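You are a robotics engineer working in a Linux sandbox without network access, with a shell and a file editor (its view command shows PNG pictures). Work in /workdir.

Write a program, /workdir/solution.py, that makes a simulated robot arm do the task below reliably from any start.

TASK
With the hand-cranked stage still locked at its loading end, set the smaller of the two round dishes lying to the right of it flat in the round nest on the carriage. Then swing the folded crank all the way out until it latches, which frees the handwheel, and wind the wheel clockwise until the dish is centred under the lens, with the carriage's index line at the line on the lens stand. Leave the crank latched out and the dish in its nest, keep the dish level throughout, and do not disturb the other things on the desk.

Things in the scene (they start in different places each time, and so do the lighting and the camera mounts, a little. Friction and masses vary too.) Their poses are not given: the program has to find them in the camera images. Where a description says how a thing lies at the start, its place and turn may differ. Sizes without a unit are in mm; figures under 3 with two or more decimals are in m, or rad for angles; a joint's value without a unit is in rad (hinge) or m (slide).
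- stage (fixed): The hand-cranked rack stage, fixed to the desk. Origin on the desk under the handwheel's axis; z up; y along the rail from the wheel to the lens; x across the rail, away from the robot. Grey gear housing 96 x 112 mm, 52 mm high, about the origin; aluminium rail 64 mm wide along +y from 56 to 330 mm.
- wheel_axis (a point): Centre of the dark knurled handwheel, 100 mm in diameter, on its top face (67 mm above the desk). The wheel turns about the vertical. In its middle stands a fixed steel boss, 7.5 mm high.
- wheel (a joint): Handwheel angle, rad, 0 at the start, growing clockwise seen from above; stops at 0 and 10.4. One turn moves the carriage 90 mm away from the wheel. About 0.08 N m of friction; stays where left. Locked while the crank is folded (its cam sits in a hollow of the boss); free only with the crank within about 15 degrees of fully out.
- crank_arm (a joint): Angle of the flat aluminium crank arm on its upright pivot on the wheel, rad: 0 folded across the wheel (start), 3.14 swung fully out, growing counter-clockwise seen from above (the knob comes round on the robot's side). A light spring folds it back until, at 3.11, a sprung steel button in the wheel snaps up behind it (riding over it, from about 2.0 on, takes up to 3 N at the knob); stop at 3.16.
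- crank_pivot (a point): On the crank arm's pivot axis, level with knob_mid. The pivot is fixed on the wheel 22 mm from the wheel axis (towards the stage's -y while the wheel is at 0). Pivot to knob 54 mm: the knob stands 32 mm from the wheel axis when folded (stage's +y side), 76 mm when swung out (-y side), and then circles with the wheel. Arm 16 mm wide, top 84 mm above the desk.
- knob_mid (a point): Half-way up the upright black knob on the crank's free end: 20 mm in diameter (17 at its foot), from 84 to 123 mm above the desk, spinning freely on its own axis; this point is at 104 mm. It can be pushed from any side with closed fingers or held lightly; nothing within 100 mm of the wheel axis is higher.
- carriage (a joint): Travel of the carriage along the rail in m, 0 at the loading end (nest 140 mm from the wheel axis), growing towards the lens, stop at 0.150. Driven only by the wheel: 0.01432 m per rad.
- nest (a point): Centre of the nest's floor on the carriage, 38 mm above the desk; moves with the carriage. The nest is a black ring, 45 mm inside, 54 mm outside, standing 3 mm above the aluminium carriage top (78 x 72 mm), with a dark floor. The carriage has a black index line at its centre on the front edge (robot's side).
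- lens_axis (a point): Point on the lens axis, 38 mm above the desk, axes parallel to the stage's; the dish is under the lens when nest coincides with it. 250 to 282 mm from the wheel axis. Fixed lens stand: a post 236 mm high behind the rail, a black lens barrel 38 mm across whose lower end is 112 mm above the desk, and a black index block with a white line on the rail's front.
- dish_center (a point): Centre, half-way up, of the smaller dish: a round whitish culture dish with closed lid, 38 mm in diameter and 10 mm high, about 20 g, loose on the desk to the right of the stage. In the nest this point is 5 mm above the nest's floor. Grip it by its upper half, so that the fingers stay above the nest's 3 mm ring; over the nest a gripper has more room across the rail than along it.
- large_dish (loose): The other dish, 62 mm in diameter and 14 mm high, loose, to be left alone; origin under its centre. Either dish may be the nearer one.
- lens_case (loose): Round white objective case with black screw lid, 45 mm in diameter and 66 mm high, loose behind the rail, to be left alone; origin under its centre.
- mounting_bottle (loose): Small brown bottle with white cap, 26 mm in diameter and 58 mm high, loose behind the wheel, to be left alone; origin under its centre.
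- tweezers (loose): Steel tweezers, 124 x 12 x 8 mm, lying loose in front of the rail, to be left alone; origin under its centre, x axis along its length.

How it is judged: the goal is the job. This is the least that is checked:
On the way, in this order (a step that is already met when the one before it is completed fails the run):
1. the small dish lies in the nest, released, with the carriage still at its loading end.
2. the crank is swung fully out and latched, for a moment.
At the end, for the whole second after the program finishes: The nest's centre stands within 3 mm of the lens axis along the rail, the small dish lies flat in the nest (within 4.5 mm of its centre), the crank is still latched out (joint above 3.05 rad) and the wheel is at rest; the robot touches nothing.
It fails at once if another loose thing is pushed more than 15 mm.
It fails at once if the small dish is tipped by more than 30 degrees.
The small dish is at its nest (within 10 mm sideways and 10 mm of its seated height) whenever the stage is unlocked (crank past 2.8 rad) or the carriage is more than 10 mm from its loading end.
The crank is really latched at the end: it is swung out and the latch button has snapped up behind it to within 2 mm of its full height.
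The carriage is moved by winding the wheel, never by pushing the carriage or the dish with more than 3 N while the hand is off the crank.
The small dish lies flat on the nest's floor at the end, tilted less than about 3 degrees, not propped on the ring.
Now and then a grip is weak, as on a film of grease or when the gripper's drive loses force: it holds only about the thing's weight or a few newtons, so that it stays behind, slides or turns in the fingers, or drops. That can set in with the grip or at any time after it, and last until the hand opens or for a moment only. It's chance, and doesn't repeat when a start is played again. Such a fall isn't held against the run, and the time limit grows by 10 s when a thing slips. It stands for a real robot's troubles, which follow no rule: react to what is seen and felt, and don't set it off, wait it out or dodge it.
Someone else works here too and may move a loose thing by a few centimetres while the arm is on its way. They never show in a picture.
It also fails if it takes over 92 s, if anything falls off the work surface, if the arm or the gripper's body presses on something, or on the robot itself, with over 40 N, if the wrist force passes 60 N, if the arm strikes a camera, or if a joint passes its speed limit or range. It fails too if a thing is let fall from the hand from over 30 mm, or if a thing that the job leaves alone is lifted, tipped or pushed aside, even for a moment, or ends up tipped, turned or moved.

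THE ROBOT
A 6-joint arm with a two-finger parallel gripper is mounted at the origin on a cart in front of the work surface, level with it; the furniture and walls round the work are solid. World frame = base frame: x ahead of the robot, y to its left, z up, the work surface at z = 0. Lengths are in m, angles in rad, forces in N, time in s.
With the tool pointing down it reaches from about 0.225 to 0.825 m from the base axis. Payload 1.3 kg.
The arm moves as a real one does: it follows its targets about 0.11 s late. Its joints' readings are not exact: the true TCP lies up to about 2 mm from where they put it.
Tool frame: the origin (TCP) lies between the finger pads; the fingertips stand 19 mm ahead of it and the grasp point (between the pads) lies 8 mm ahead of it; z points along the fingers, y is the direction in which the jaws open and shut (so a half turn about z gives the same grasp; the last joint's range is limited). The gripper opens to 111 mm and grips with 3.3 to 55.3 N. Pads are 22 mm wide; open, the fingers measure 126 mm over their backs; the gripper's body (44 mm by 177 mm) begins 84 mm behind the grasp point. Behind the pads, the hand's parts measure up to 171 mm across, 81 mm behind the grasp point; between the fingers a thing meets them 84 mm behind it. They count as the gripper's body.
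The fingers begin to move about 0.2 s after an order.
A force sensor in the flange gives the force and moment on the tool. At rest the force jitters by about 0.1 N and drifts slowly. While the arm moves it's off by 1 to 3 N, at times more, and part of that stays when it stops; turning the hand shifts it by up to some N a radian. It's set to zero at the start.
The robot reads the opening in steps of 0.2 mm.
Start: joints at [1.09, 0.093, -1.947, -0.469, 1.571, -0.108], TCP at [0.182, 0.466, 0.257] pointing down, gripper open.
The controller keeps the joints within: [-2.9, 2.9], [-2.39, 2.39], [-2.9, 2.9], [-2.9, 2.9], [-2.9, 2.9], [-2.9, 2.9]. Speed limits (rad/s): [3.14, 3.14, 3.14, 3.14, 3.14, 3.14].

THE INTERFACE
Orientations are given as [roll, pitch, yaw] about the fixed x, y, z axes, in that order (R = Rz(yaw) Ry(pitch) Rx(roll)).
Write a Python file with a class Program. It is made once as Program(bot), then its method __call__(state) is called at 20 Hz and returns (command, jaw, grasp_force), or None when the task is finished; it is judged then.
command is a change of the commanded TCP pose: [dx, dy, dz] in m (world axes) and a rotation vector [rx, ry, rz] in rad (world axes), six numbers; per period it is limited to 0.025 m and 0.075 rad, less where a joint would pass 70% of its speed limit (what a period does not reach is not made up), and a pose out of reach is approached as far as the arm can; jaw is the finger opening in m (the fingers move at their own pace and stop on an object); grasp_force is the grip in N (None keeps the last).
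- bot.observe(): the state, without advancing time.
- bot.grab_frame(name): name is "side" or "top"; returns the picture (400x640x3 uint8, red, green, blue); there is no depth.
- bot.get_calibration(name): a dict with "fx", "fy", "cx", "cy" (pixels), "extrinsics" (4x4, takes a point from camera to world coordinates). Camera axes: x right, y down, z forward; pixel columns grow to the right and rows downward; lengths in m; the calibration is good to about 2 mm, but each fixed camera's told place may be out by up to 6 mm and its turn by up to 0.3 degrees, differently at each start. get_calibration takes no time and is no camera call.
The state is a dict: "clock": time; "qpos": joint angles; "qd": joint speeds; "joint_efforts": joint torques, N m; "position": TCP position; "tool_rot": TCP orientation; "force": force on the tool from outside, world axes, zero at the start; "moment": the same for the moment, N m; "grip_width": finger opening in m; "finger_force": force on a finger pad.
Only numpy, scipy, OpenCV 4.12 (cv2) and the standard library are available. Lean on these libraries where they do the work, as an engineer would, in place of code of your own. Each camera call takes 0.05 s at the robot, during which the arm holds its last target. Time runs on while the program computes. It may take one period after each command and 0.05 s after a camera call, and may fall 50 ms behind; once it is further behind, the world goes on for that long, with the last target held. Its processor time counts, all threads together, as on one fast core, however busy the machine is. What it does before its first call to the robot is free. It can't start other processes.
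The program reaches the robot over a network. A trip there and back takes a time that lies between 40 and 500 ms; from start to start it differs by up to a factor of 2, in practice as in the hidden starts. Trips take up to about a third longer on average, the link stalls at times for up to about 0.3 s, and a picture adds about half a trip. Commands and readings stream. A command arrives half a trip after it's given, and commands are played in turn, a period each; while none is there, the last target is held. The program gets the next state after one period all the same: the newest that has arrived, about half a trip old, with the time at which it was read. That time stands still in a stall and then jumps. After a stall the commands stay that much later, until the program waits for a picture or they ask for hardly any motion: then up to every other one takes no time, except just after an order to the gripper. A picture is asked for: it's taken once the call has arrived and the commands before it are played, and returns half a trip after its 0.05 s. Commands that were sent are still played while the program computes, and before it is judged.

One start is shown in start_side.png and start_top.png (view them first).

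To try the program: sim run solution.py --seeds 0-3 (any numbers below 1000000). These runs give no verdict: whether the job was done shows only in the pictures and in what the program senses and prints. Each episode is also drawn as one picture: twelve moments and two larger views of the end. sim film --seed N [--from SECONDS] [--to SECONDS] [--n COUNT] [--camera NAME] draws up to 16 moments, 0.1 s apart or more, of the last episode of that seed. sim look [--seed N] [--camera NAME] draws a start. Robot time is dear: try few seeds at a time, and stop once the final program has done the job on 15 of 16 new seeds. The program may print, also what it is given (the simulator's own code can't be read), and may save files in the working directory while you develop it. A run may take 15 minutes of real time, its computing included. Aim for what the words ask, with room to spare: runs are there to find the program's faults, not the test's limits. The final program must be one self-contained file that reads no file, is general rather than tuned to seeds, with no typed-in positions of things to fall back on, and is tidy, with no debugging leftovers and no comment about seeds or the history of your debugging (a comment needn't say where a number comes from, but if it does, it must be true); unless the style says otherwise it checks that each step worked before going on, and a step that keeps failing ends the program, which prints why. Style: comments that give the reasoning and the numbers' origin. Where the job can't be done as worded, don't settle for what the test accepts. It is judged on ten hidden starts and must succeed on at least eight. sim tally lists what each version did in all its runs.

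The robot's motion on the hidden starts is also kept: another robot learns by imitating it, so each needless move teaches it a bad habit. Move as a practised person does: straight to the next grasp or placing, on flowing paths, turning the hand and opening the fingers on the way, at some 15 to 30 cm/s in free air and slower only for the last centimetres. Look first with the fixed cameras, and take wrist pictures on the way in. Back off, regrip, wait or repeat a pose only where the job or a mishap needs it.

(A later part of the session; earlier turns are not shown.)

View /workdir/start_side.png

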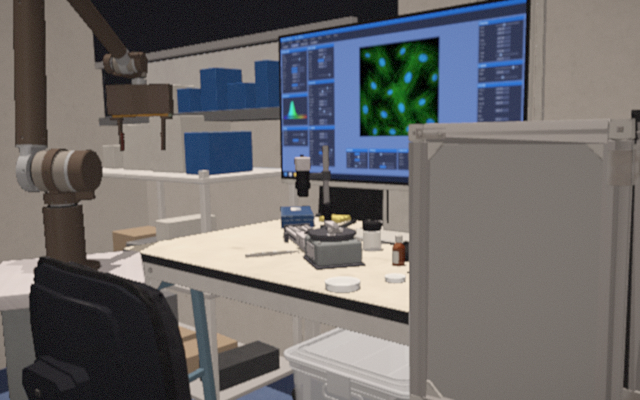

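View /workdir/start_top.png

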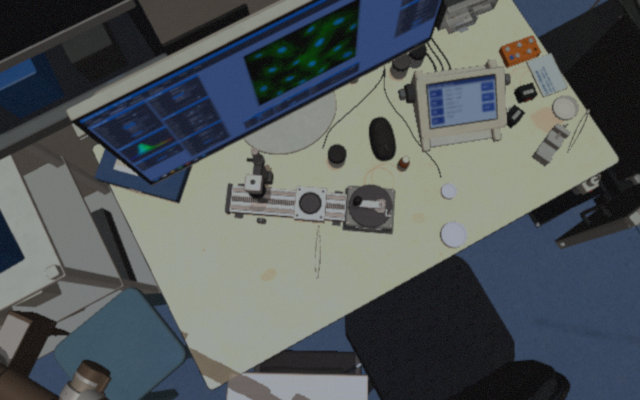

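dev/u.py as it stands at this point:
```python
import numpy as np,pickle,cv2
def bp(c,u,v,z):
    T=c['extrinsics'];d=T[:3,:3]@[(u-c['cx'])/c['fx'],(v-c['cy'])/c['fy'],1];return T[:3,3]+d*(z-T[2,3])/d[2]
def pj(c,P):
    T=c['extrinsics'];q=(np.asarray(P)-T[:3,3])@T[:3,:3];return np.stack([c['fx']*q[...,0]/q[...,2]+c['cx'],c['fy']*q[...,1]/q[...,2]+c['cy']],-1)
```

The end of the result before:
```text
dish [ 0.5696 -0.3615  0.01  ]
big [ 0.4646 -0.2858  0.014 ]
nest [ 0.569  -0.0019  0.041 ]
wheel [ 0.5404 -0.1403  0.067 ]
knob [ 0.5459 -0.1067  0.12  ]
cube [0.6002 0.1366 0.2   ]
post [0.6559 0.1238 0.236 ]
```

```bash
cd /workdir; sim run explore.py --seeds 0; python3 -c "
from dev.u import *
log,pics,cal=pickle.load(open('dev/ex.pkl','rb'))
cv2.imwrite('dev/a.png',np.vstack([np.hstack([p[1],p[2]]) for p in pics[1:]])[...,::-1])
for st,p in log[:110:2]: print(round(st['clock'],3),((st['position']-p)*1000).round(1),st['force'].round(1),round(st['grip_width'],4))
"
```

View /workdir/dev/a.png

```text
seed 0: ran (18.67 s)
  peaks (forces smoothed over 0.04 s; joint_speed as a share of its limit): {'wrist_N': 2.26, 'joint_speed': 0.52}
  printed:
    {'clock': 0.3667, 'qpos': array([ 1.09010726,  0.10472052, -1.95485047, -0.45822545,  1.57259751,
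           -0.1075793 ]), 'qd': array([-0.00431315,  0.02557058, -0.03446102,  0.04294186, -0.00161254,
            0.00070545]), 'joint_efforts': array([ 1.36964504e-04, -1.06947791e+01,  8.07833719e+00, -1.83089558e+00,
           -9.41927615e-03, -7.79620125e-03]), 'position': array([0.17983206, 0.46177839, 0.24641809]), 'tool_rot': array([-3.13652077,  0.03017915,  1.19773558]), 'force': array([-0.67136278,  0.32221138, -1.09168093]), 'moment': array([-0.02437816,  0.03370341,  0.0096615 ]), 'finger_force': 0.0, 'grip_width': 0.1111}
    3.8583 [ 1.69  2.82 10.04] [ 3.1374 -0.0272  1.5704] [-0.4  -0.1  -2.3  -0.62  1.6  -1.97] [-3.26  0.08 -0.24]
    6.6417 [1.91 3.47 9.91] [ 3.1373 -0.0275  1.5713] [-0.66  0.68 -1.67 -0.77  1.6  -2.23] [-2.77  0.19 -0.18]
    9.1167 [1.48 3.19 8.63] [ 3.1394 -0.0267  0.5988] [-0.66  0.68 -1.69 -0.81  1.6  -1.26] [ 3.46 -2.15 -0.26]
    10.8667 [-0.3   4.93  5.32] [ 3.1412 -0.0296  1.4112] [-0.66  0.52 -1.58 -0.51  1.6  -2.08] [-2.2   0.   -0.32]
    12.3667 [ 3.45  3.74 12.6 ] [ 3.1332 -0.0362  1.4319] [-0.14  0.3  -1.92 -0.65  1.61 -1.57] [-1.83  0.96 -0.39]
    14.075 [ 1.95  3.32 10.19] [ 3.1369 -0.0273  1.421 ] [-0.14  0.47 -2.02 -0.92  1.6  -1.56] [-1.78  0.37 -0.03]
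    15.3417 [0.01 3.63 1.51] [-3.1387 -0.0274  1.4207] [-0.14  0.31 -1.93 -0.67  1.6  -1.56] [-2.26  0.15 -0.78]
    17.05 [ 1.77  3.15 10.11] [ 3.1373 -0.0273  1.4208] [-0.46  0.36 -1.9  -0.68  1.6  -1.88] [-1.65 -0.14 -0.06]
seed 0 drawn, picture: /workdir/pics/film_13_0.png
1 run
0.0 [0. 0. 0.] [0. 0. 0.] 0.1111
0.075 [-0.4 -0.5 -1. ] [-0.  -0.2 -1.2] 0.1111
0.175 [0.1 0.4 0.7] [-0.3  0.6  1.4] 0.1111
0.267 [-0.3 -0.5 -1. ] [-0.3 -0.6 -1.9] 0.1111
0.367 [-0.4 -0.4 -1. ] [-0.7  0.3 -1.1] 0.1111
0.717 [-0.5  1.  -0.2] [-0.5 -0.  -0.7] 0.1111
0.858 [-1.9  4.6 -0. ] [ 0.1 -0.6 -0.5] 0.1111
0.95 [-4.7 11.9  0.2] [-0.3 -0.6 -1.4] 0.1085
1.058 [-8.2 24.6  5.6] [-0.5  1.  -0.2] 0.0937
1.158 [-13.4  36.7   9.1] [-0.7  0.7 -0.6] 0.0782
1.258 [-16.1  48.2  11.9] [-0.5  0.6 -0.2] 0.0709
1.358 [-19.9  60.1  13.8] [-0.7  2.  -1.1] 0.0701
1.458 [-23.5  71.4  15. ] [-0.6  0.5 -1.1] 0.0701
1.558 [-26.8  81.6  16.2] [-1.7  1.3 -0.2] 0.0701
1.658 [-29.6  90.2  17.2] [-0.6  0.8  0.2] 0.0701
1.758 [-31.7  96.9  18. ] [-1.4  1.2 -1.3] 0.0701
1.858 [-33.  101.4  18.7] [-0.3 -0.5 -0.7] 0.0701
1.958 [-33.  103.8  19.5] [-0.5 -0.6 -0.5] 0.0701
2.058 [-32.3 103.4  19.8] [-1.4  0.5 -0.1] 0.0701
2.158 [-31.3 100.2  19.3] [-2.5  0.6 -0.8] 0.0701
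2.258 [-29.9  93.   18.1] [-1.2  1.   0.3] 0.0701
2.358 [-27.   84.2  19.5] [-2.3  0.8 -0.3] 0.0701
2.458 [-26.   73.1  16.7] [-2.2  0.4 -0.9] 0.0701
2.558 [-24.7  63.5  13.6] [-2.6  0.5 -0. ] 0.0701
2.658 [-20.9  50.6  13. ] [-2.3 -0.2 -0.4] 0.0701
2.75 [-17.7  40.4  12.1] [-2.1  0.6 -1.3] 0.0701
2.858 [-13.2  27.   11.1] [-2.7 -0.5 -0.1] 0.0701
2.958 [-9.7 16.6 10.2] [-2.8 -0.   0.1] 0.0701
3.058 [-6.2  8.8  9.7] [-2.3  0.  -0.1] 0.0701
3.158 [-2.4  4.3  9.9] [-3.  -0.2 -0.8] 0.0701
3.258 [-0.4  2.9  9.9] [-2.7  0.2 -0.1] 0.0701
3.35 [0.5 2.8 9.9] [-3.1 -0.  -0. ] 0.0701
3.458 [1.1 2.8 9.9] [-3.3  0.3 -0.1] 0.0701
3.567 [1.4 2.8 9.9] [-3.3  0.1 -0.2] 0.0701
3.658 [ 1.5  2.8 10. ] [-3.3  0.1 -0.4] 0.0701
3.758 [ 1.6  2.8 10. ] [-3.3  0.2 -0.4] 0.0701
3.858 [ 1.7  2.9 10.1] [-3.3  0.1 -0.2] 0.0701
4.258 [ 1.   4.5 10.7] [-2.9 -0.  -0.3] 0.0701
4.35 [-1.7  8.8 12.9] [-3.3 -0.1 -0.3] 0.0701
4.45 [-5.9 16.6 16.4] [-3.1  0.5 -0.5] 0.0701
4.55 [-10.7  27.7  20.7] [-2.9  0.9 -0.3] 0.0701
4.65 [-15.4  40.   25.3] [-2.3  0.7 -0.4] 0.0701
4.75 [-21.6  46.6  29.7] [-3.5 -0.4  0.5] 0.0701
4.842 [-27.8  56.5  34.5] [-3.5  0.3 -0. ] 0.0701
4.95 [-30.7  60.9  37. ] [-2.7  0.6  0. ] 0.0701
5.05 [-32.6  64.2  38.5] [-3.2 -0.  -0.5] 0.0701
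5.15 [-32.7  64.5  38.6] [-5.1 -0.3 -1.3] 0.0701
5.25 [-31.   62.2  37.2] [-3.1 -1.8  0.4] 0.0701
5.35 [-27.7  57.3  34.4] [-2.6  0.1  0.7] 0.0701
5.45 [-22.8  49.9  30.7] [-3.3  0.1 -0. ] 0.0701
5.558 [-15.9  38.2  25.9] [-2.5  0.1  0.8] 0.0701
5.633 [-13.4  31.8  22.8] [-3.6  0.5 -0.4] 0.0701
5.75 [-7.8 16.7 16.6] [-3.1 -1.4 -0. ] 0.0701
5.85 [-2.1 10.1 12.5] [-2.3 -0.1 -0.6] 0.0701
5.95 [ 0.6  5.2 10.2] [-2.2 -0.2 -0.2] 0.0701
```

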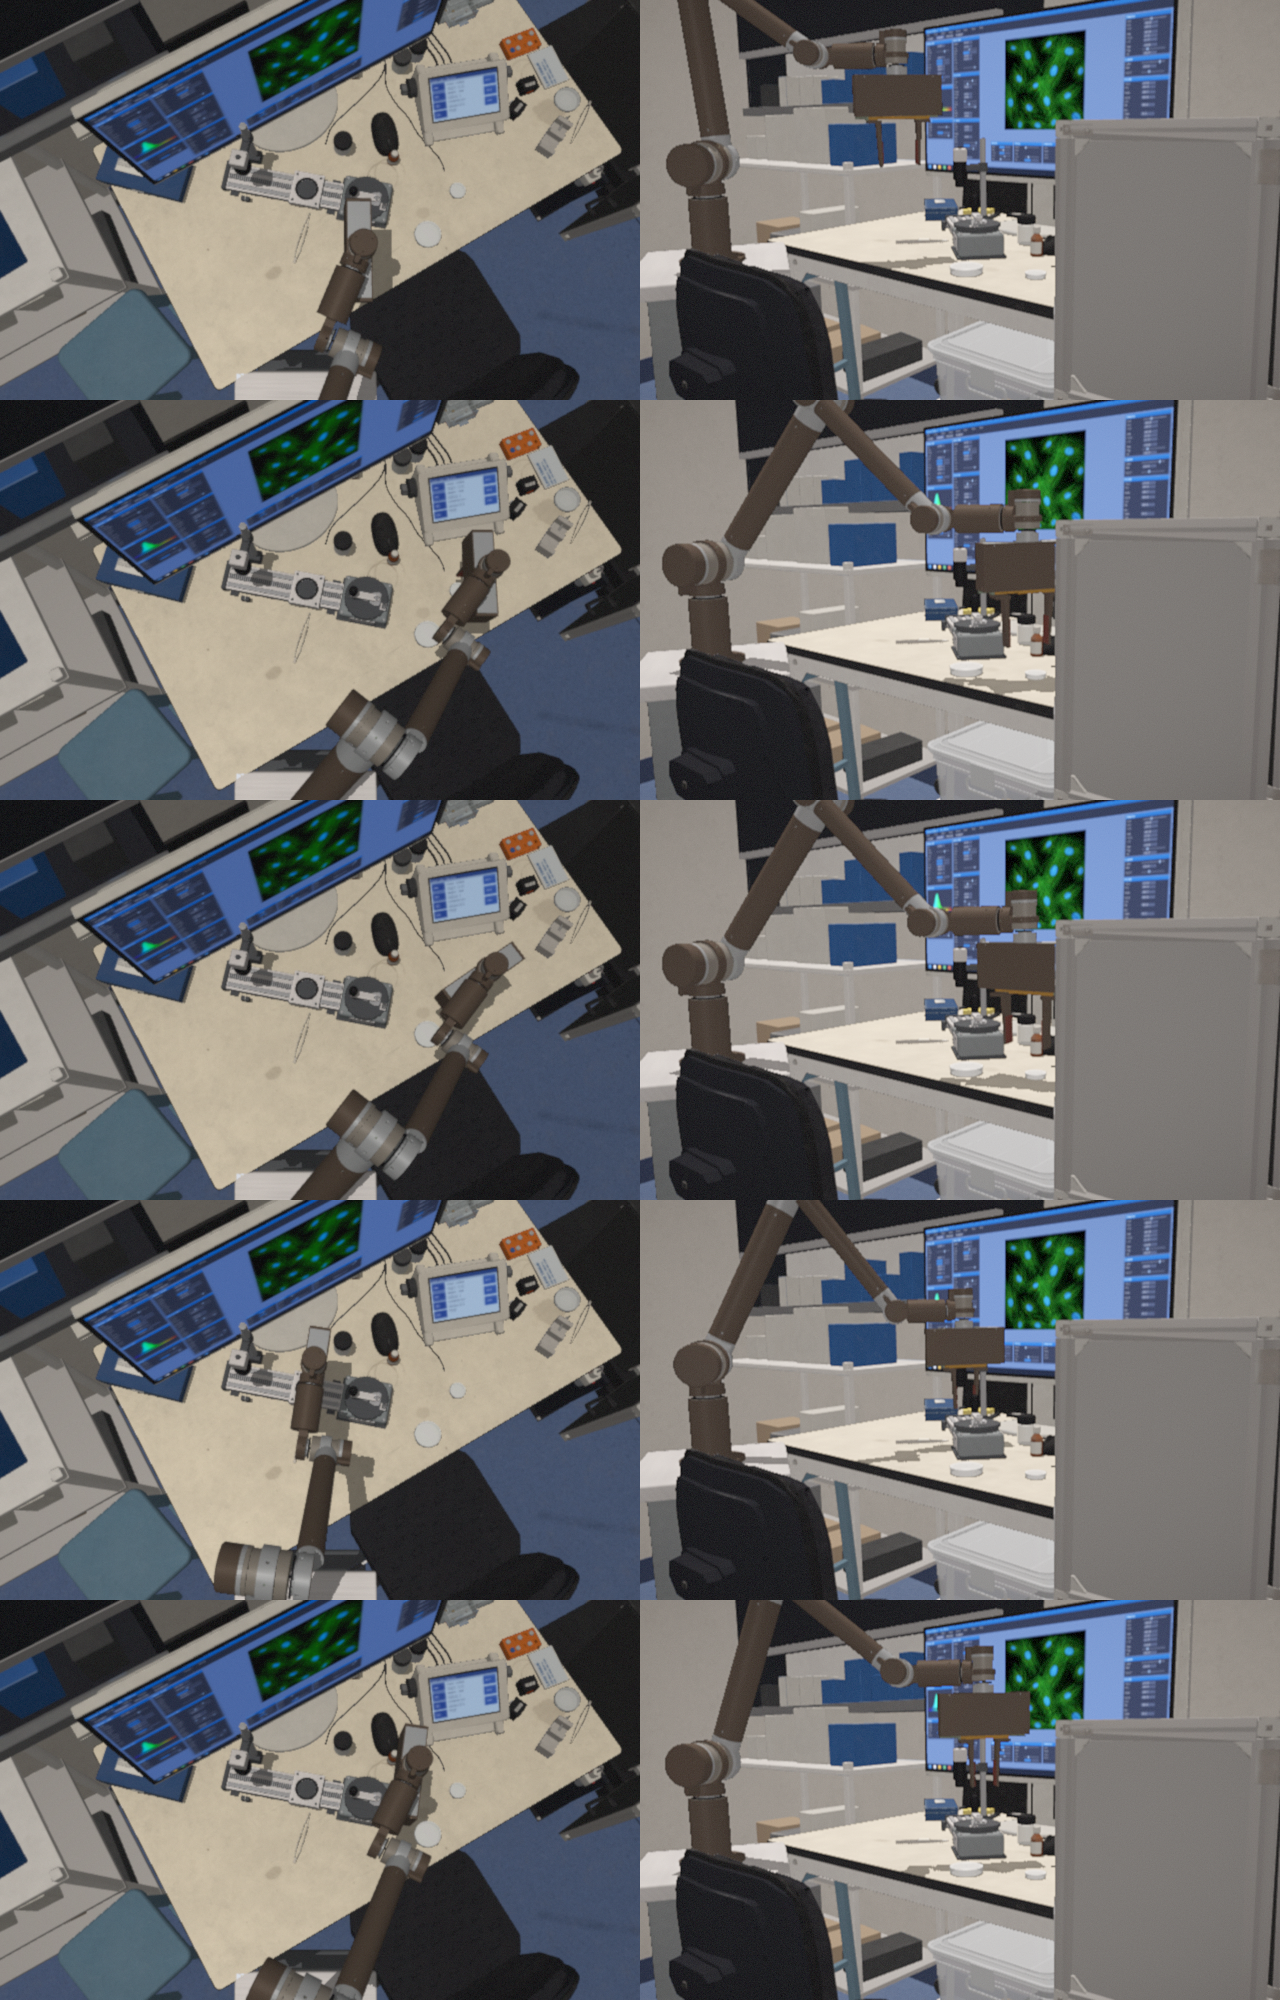

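```bash
cd /workdir; python3 -c "
from dev.u import *
from scipy.spatial.transform import Rotation as R
log,pics,cal=pickle.load(open('dev/ex.pkl','rb'))
rows=[]
for k,n in((1,'top'),(2,'side')):
  ims=[]
  for p in [pics[i] for i in (1,2,4,5)]:
    st=p[3];Rm=R.from_euler('xyz',st['tool_rot']).as_matrix()
    c=pj(cal[n],st['position']+Rm@[0,0,-.1 if k==1 else -.08]).round().astype(int)
    w=70;im=cv2.getRectSubPix(p[k],(2*w+1,2*w+1),(float(c[0]),float(c[1])))
    im=cv2.resize(cv2.convertScaleAbs(im,alpha=1.5),None,fx=6,fy=6,interpolation=cv2.INTER_CUBIC)
    for P in [[0,0,.019]]+[[a*.022,b*.0885,-.076] for a in(-1,1) for b in(-1,1)]+[[0,b*st['grip_width']/2,.019] for b in(-1,1)]:
        q=(pj(cal[n],st['position']+Rm@P)-c+w+.5)*6-.5;cv2.circle(im,tuple(q.round().astype(int)),2,(0,255,0),-1)
    ims.append(im)
  cv2.imwrite('dev/h%d.png'%k,np.vstack([np.hstack(ims[:2]),np.hstack(ims[2:])])[...,::-1])
"
```

View /workdir/dev/h1.png

View /workdir/dev/h2.png

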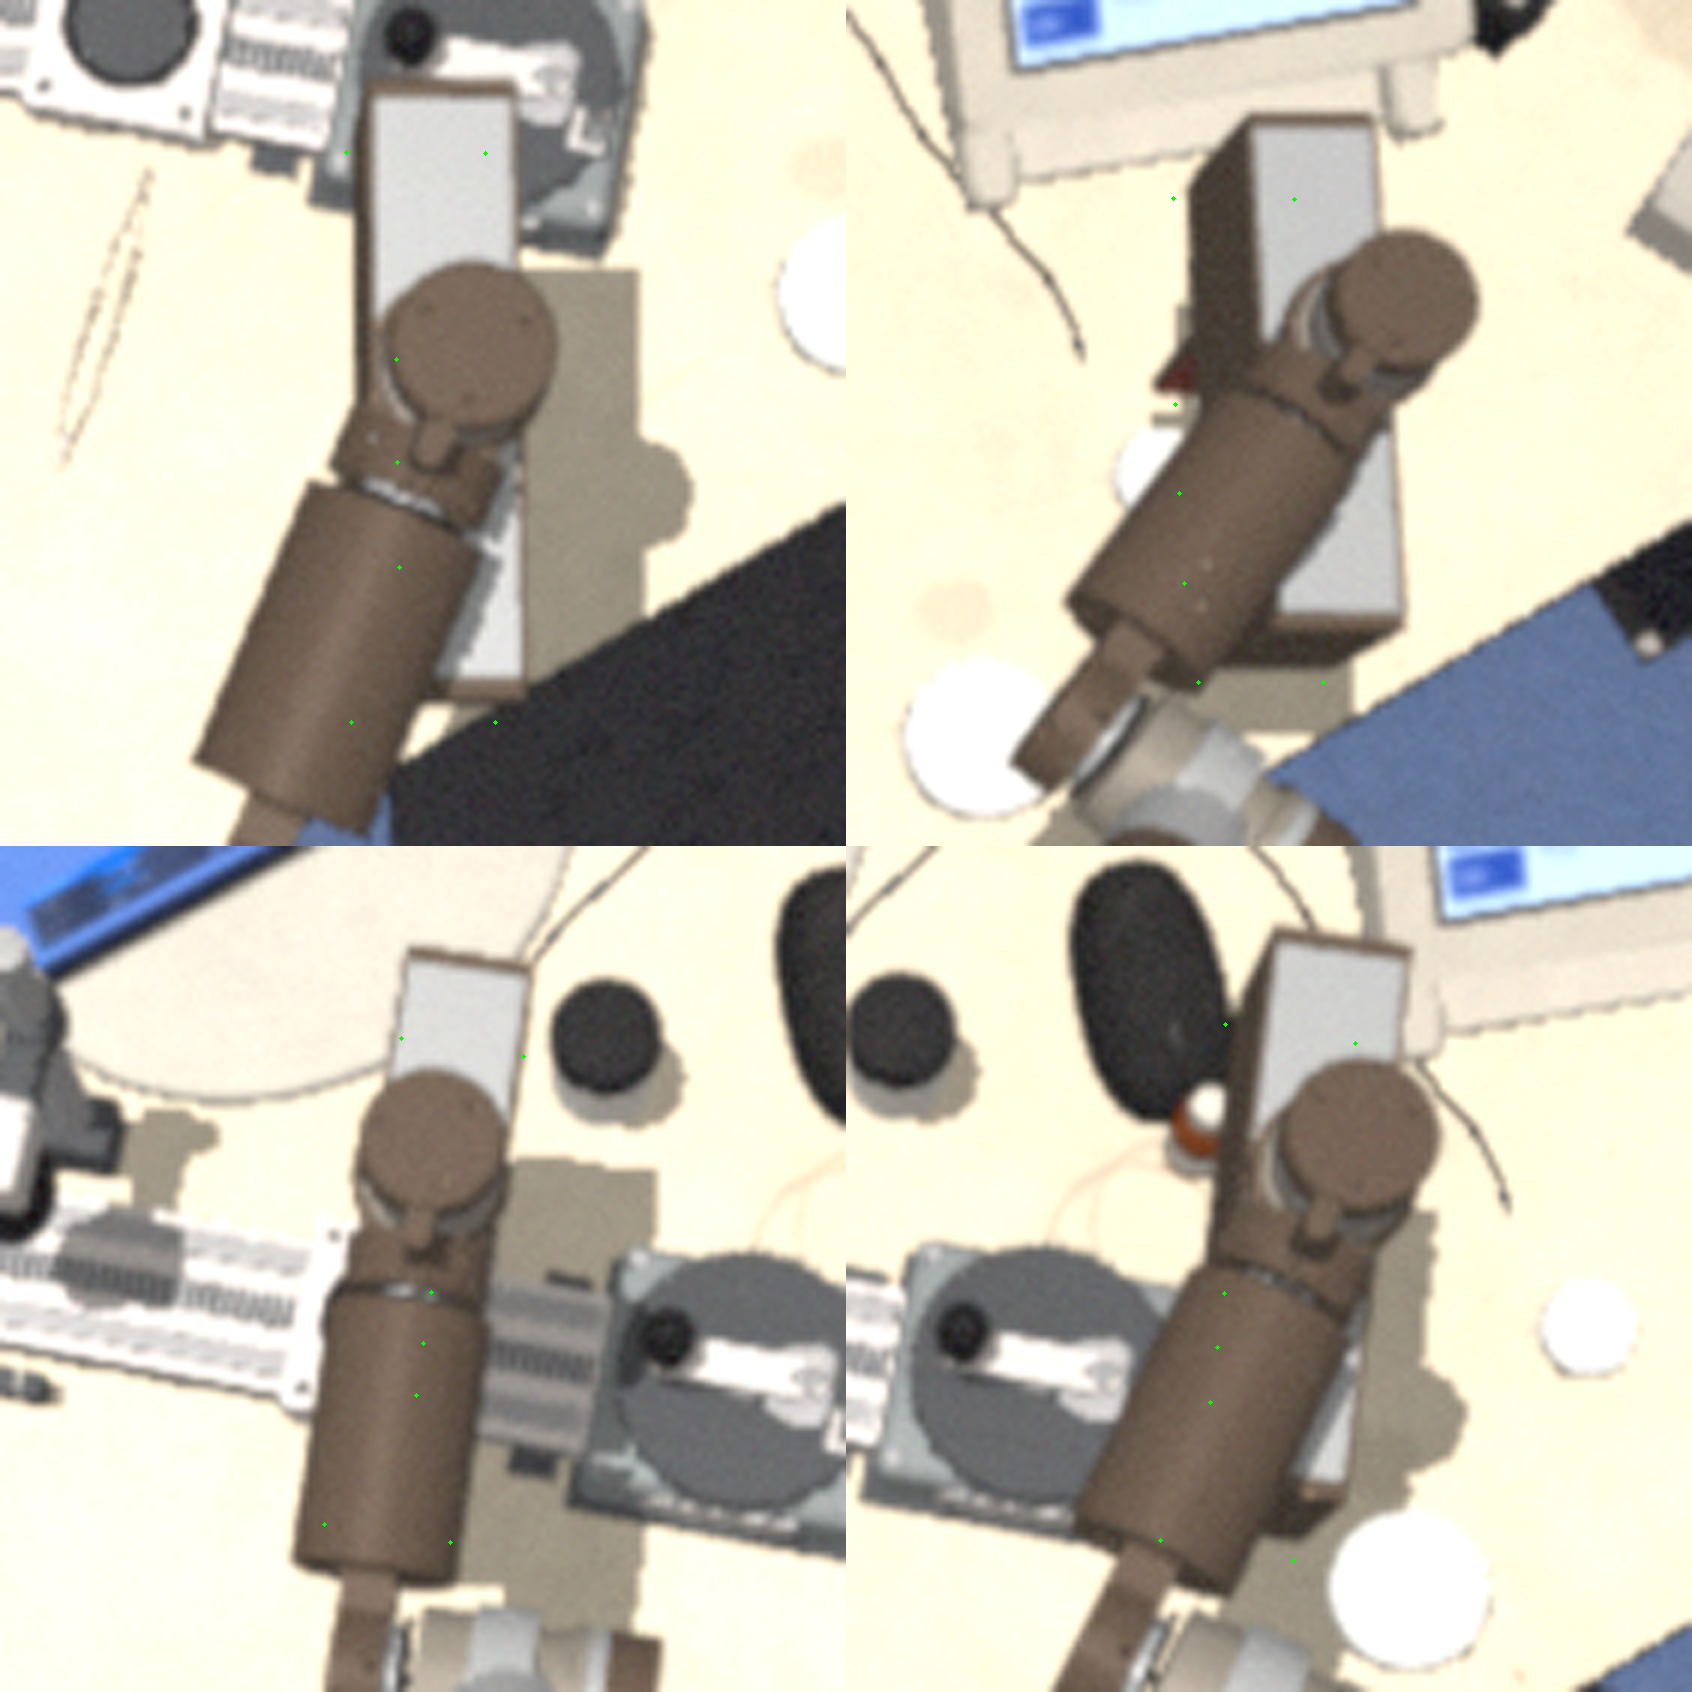

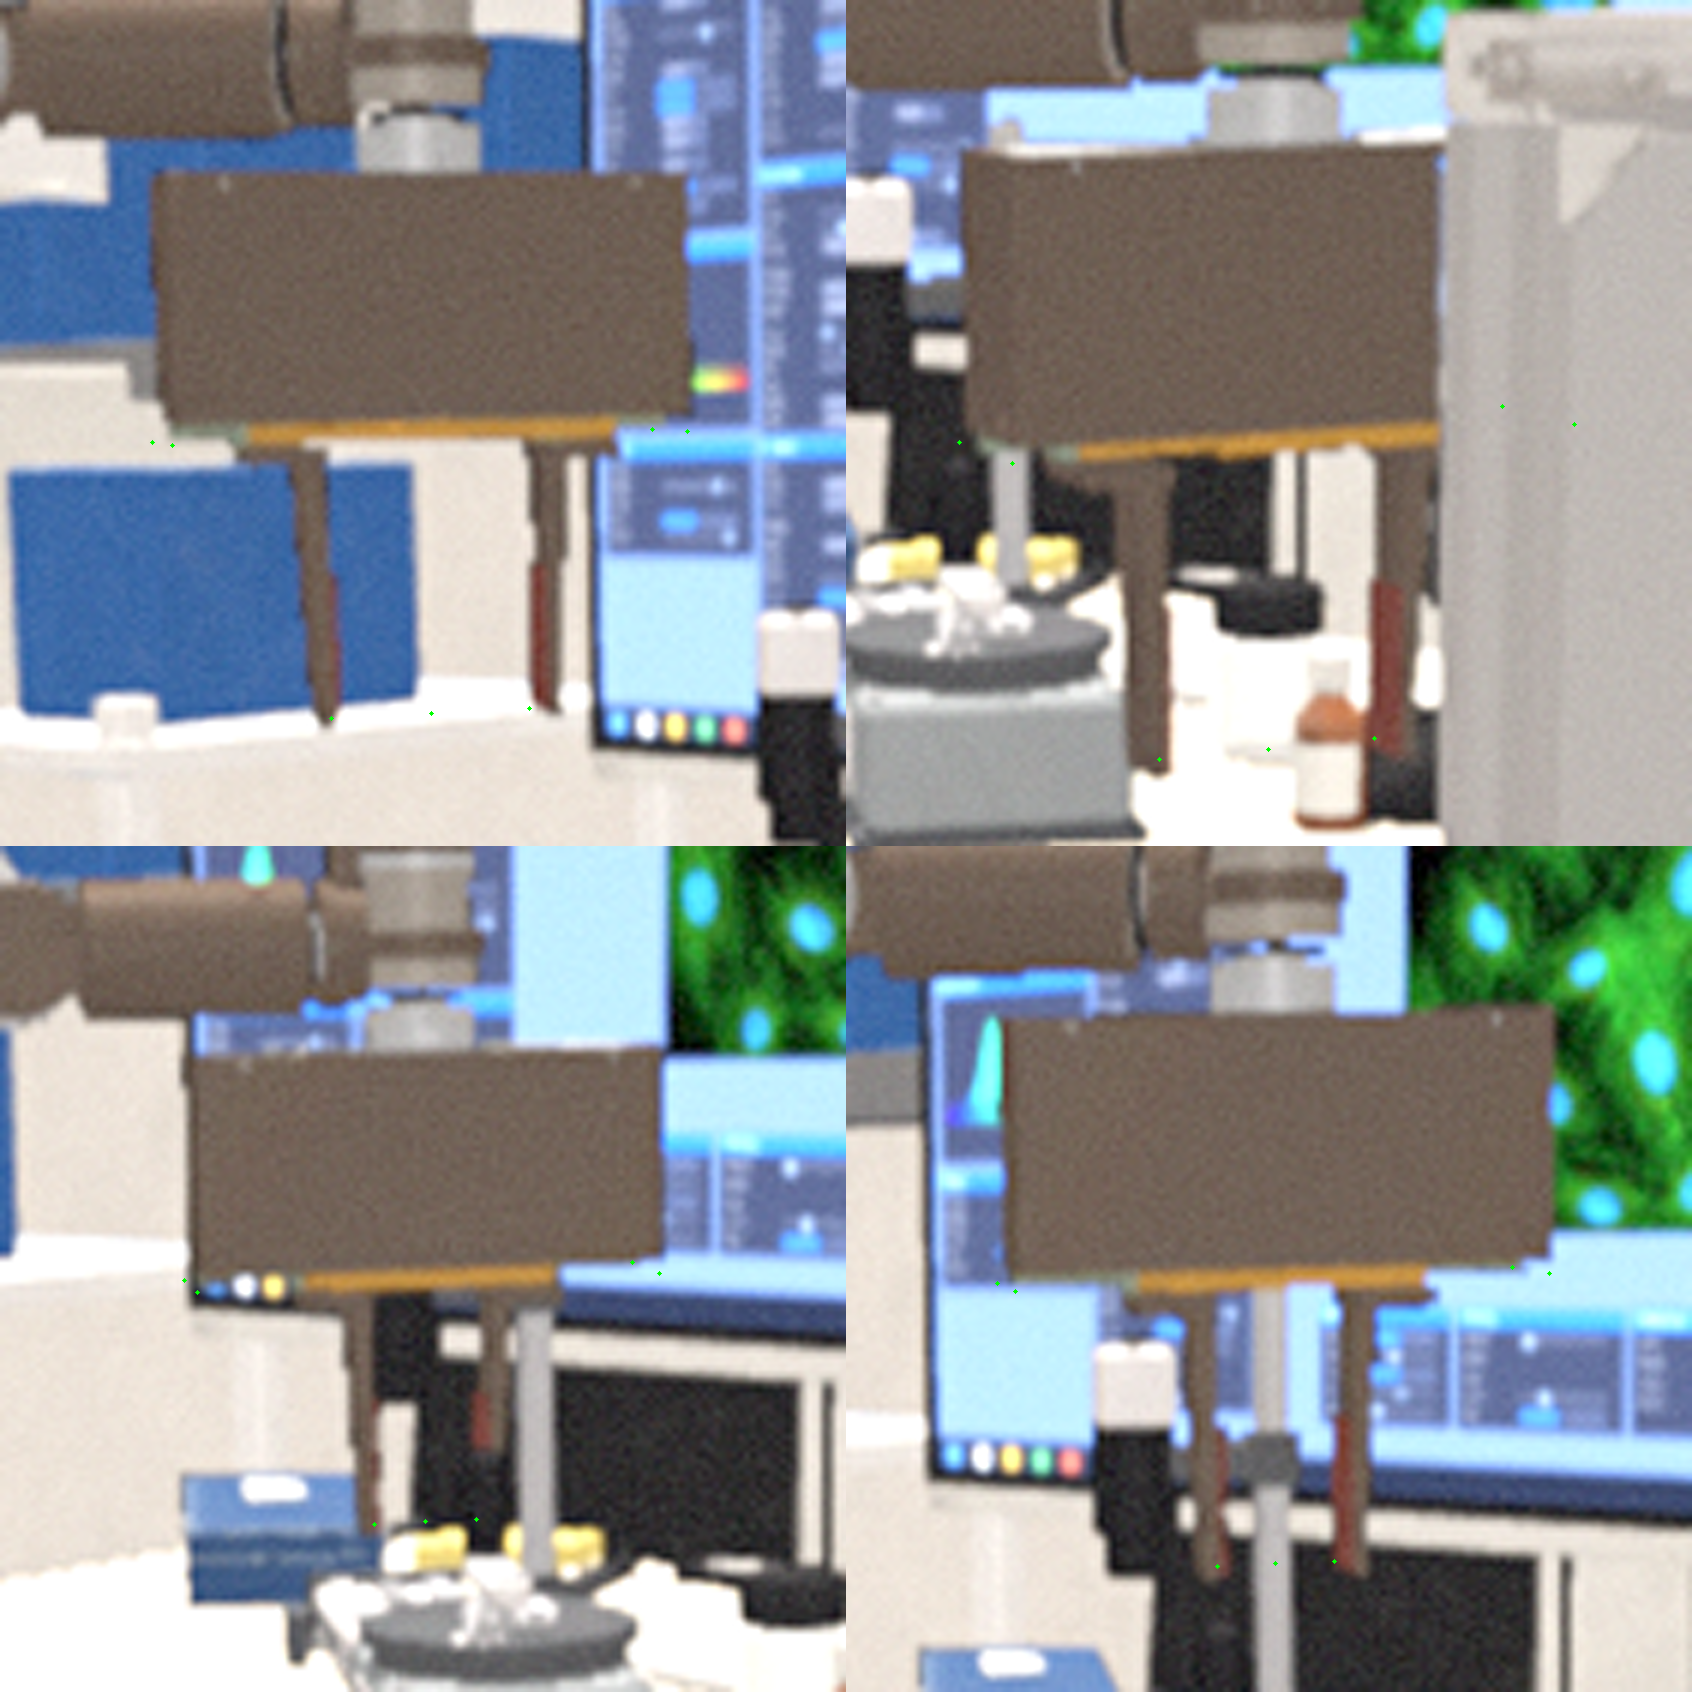

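```bash
cd /workdir; cat > dev/p1.py <<'E'
from u import *
import glob,time
from scipy.ndimage import map_coordinates
from scipy.optimize import least_squares
def rect(img,c,o,yaw,xs,ys,z):
    X,Y=np.meshgrid(xs,ys,indexing='ij');cs,sn=np.cos(yaw),np.sin(yaw)
    uv=pj(c,np.stack([o[0]+cs*X-sn*Y,o[1]+sn*X+cs*Y,0*X+z],-1)).astype(np.float32)
    return cv2.remap(img,uv[...,0],uv[...,1],cv2.INTER_CUBIC)
def coarse(g,c):
    s=.004;X,Y=np.meshgrid(np.arange(-.06,.061,s),np.arange(-.07,.23,s),indexing='ij')
    t=np.ones_like(X);t[(abs(X)<.048)&(abs(Y)<.056)]=.3;t[np.hypot(X,Y-.14)<.027]=.2;t[(abs(X)<.008)&(abs(Y)<.025)]=1
    best=(-1,)
    xs=np.arange(.15,.9,s);ys=np.arange(-.7,.7,s)
    for yaw in np.radians(np.arange(-40,41,4)):
        r=cv2.matchTemplate(rect(g,c,(0,0),yaw,xs,ys,.05),t.astype(np.float32),cv2.TM_CCOEFF_NORMED)
        _,m,_,(j,i)=cv2.minMaxLoc(r)
        if m>best[0]:
            x,y=xs[i]+.06,ys[j]+.07;best=(m,np.array([np.cos(yaw)*x-np.sin(yaw)*y,np.sin(yaw)*x+np.cos(yaw)*y]),yaw)
    return best
def circle(g,c,o,r,z,pol,w=.006,ang=None):
    a=np.linspace(0,2*np.pi,72,endpoint=False) if ang is None else ang;n=np.c_[np.cos(a),np.sin(a)]
    for it in range(3):
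        s=np.arange(-w,w+1e-9,.0004);P=o+n[:,None]*(r+s)[None,:,None];uv=pj(c,np.concatenate([P,np.full(P.shape[:2]+(1,),z)],-1))
        v=map_coordinates(g,[uv[...,1],uv[...,0]],order=3);d=pol*np.gradient(v,axis=1);k=d.argmax(1);e=o+n*(r+s[k])[:,None]
        f=least_squares(lambda p:np.hypot(*(e-p[:2]).T)-p[2],np.r_[o,r],loss='cauchy',f_scale=.0005);o=f.x[:2];w=.004
    return o,f.x[2],np.median(abs(f.fun))
if __name__=='__main__':
  acc={};out=[]
  for f in sorted(glob.glob('g*.pkl')):
    d=pickle.load(open(f,'rb'));c=d['top_cal'];im=d['top'][0].astype(np.float32);g=im.mean(2)
    t=time.time();m,o,yaw=coarse(g,c);t=time.time()-t
    ey=np.array([-np.sin(yaw),np.cos(yaw)])
    n,rn,en=circle(g,c,o+.14*ey,.027,.0395,1,.008);w,rw,ew=circle(g,c,o,.05,.067,1,.008)
    y2=np.arctan2(*(n-w)[::-1])-np.pi/2
    print(f,round(m,2),round(t,2),np.degrees([yaw,y2]).round(1),w.round(3),(np.array([rn,en,rw,ew,np.linalg.norm(n-w)])*1e3).round(2))
    o=n-.14*np.array([-np.sin(y2),np.cos(y2)])
    out.append(rect(im*170/np.percentile(g[150:260,200:450],70),c,o,y2,np.arange(.13,-.075,-.0005),np.arange(.35,-.08,-.0005),.038))
  cv2.imwrite('a.png',cv2.resize(np.mean(out,0),None,fx=2,fy=2)[...,::-1])
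  cv2.imwrite('b.png',np.vstack([np.hstack([o[:,:300] for o in out[i:i+6]]) for i in(0,6)])[...,::-1])
E
cd dev; python3 p1.py
```

View /workdir/dev/a.png

View /workdir/dev/b.png

```text
g0_864.pkl 0.75 0.08 [8.  9.6] [ 0.433 -0.047] [2.6240e+01 4.0000e-02 5.0840e+01 7.7000e-01 1.3929e+02]
g10_989.pkl 0.73 0.05 [ 4.  -1.5] [ 0.519 -0.128] [ 26.46   0.22  50.88   0.37 140.34]
g11_992.pkl 1.0 0.06 [32. 32.] [0.417 0.801] [ 23.   0.  46.   0. 140.]
g12_1000.pkl 0.76 0.05 [8. 6.] [ 0.472 -0.016] [ 26.37   0.22  50.55   0.27 140.46]
g13_1003.pkl 0.7 0.05 [ -8.  -11.1] [ 0.51  -0.098] [ 26.29   0.3   50.76   0.5  140.01]
g14_1021.pkl 0.77 0.05 [-4. -6.] [ 0.476 -0.083] [ 26.28   0.28  50.5    0.48 139.37]
g15_1029.pkl 0.69 0.05 [28. 28.] [0.502 0.79 ] [ 23.   0.  46.   0. 140.]
g1_863.pkl 0.74 0.05 [ -8. -12.] [ 0.54  -0.139] [ 26.31   0.2   50.74   0.46 140.58]
g6_956.pkl 0.76 0.05 [4.  1.6] [ 0.505 -0.146] [ 26.19   0.37  50.29   0.31 139.76]
g7_958.pkl 0.77 0.05 [8.  9.1] [ 0.437 -0.015] [2.6170e+01 4.0000e-02 5.0060e+01 3.7000e-01 1.3952e+02]
g8_957.pkl 0.69 0.05 [36. 36.] [0.36  0.793] [ 23.   0.  46.   0. 140.]
g9_960.pkl 0.75 0.07 [-8.  -7.6] [ 0.497 -0.119] [2.617e+01 4.000e-02 5.055e+01 5.400e-01 1.390e+02]
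[ WARN:0@1.699] global loadsave.cpp:1063 imwrite_ Unsupported depth image for selected encoder is fallbacked to CV_8U.
```

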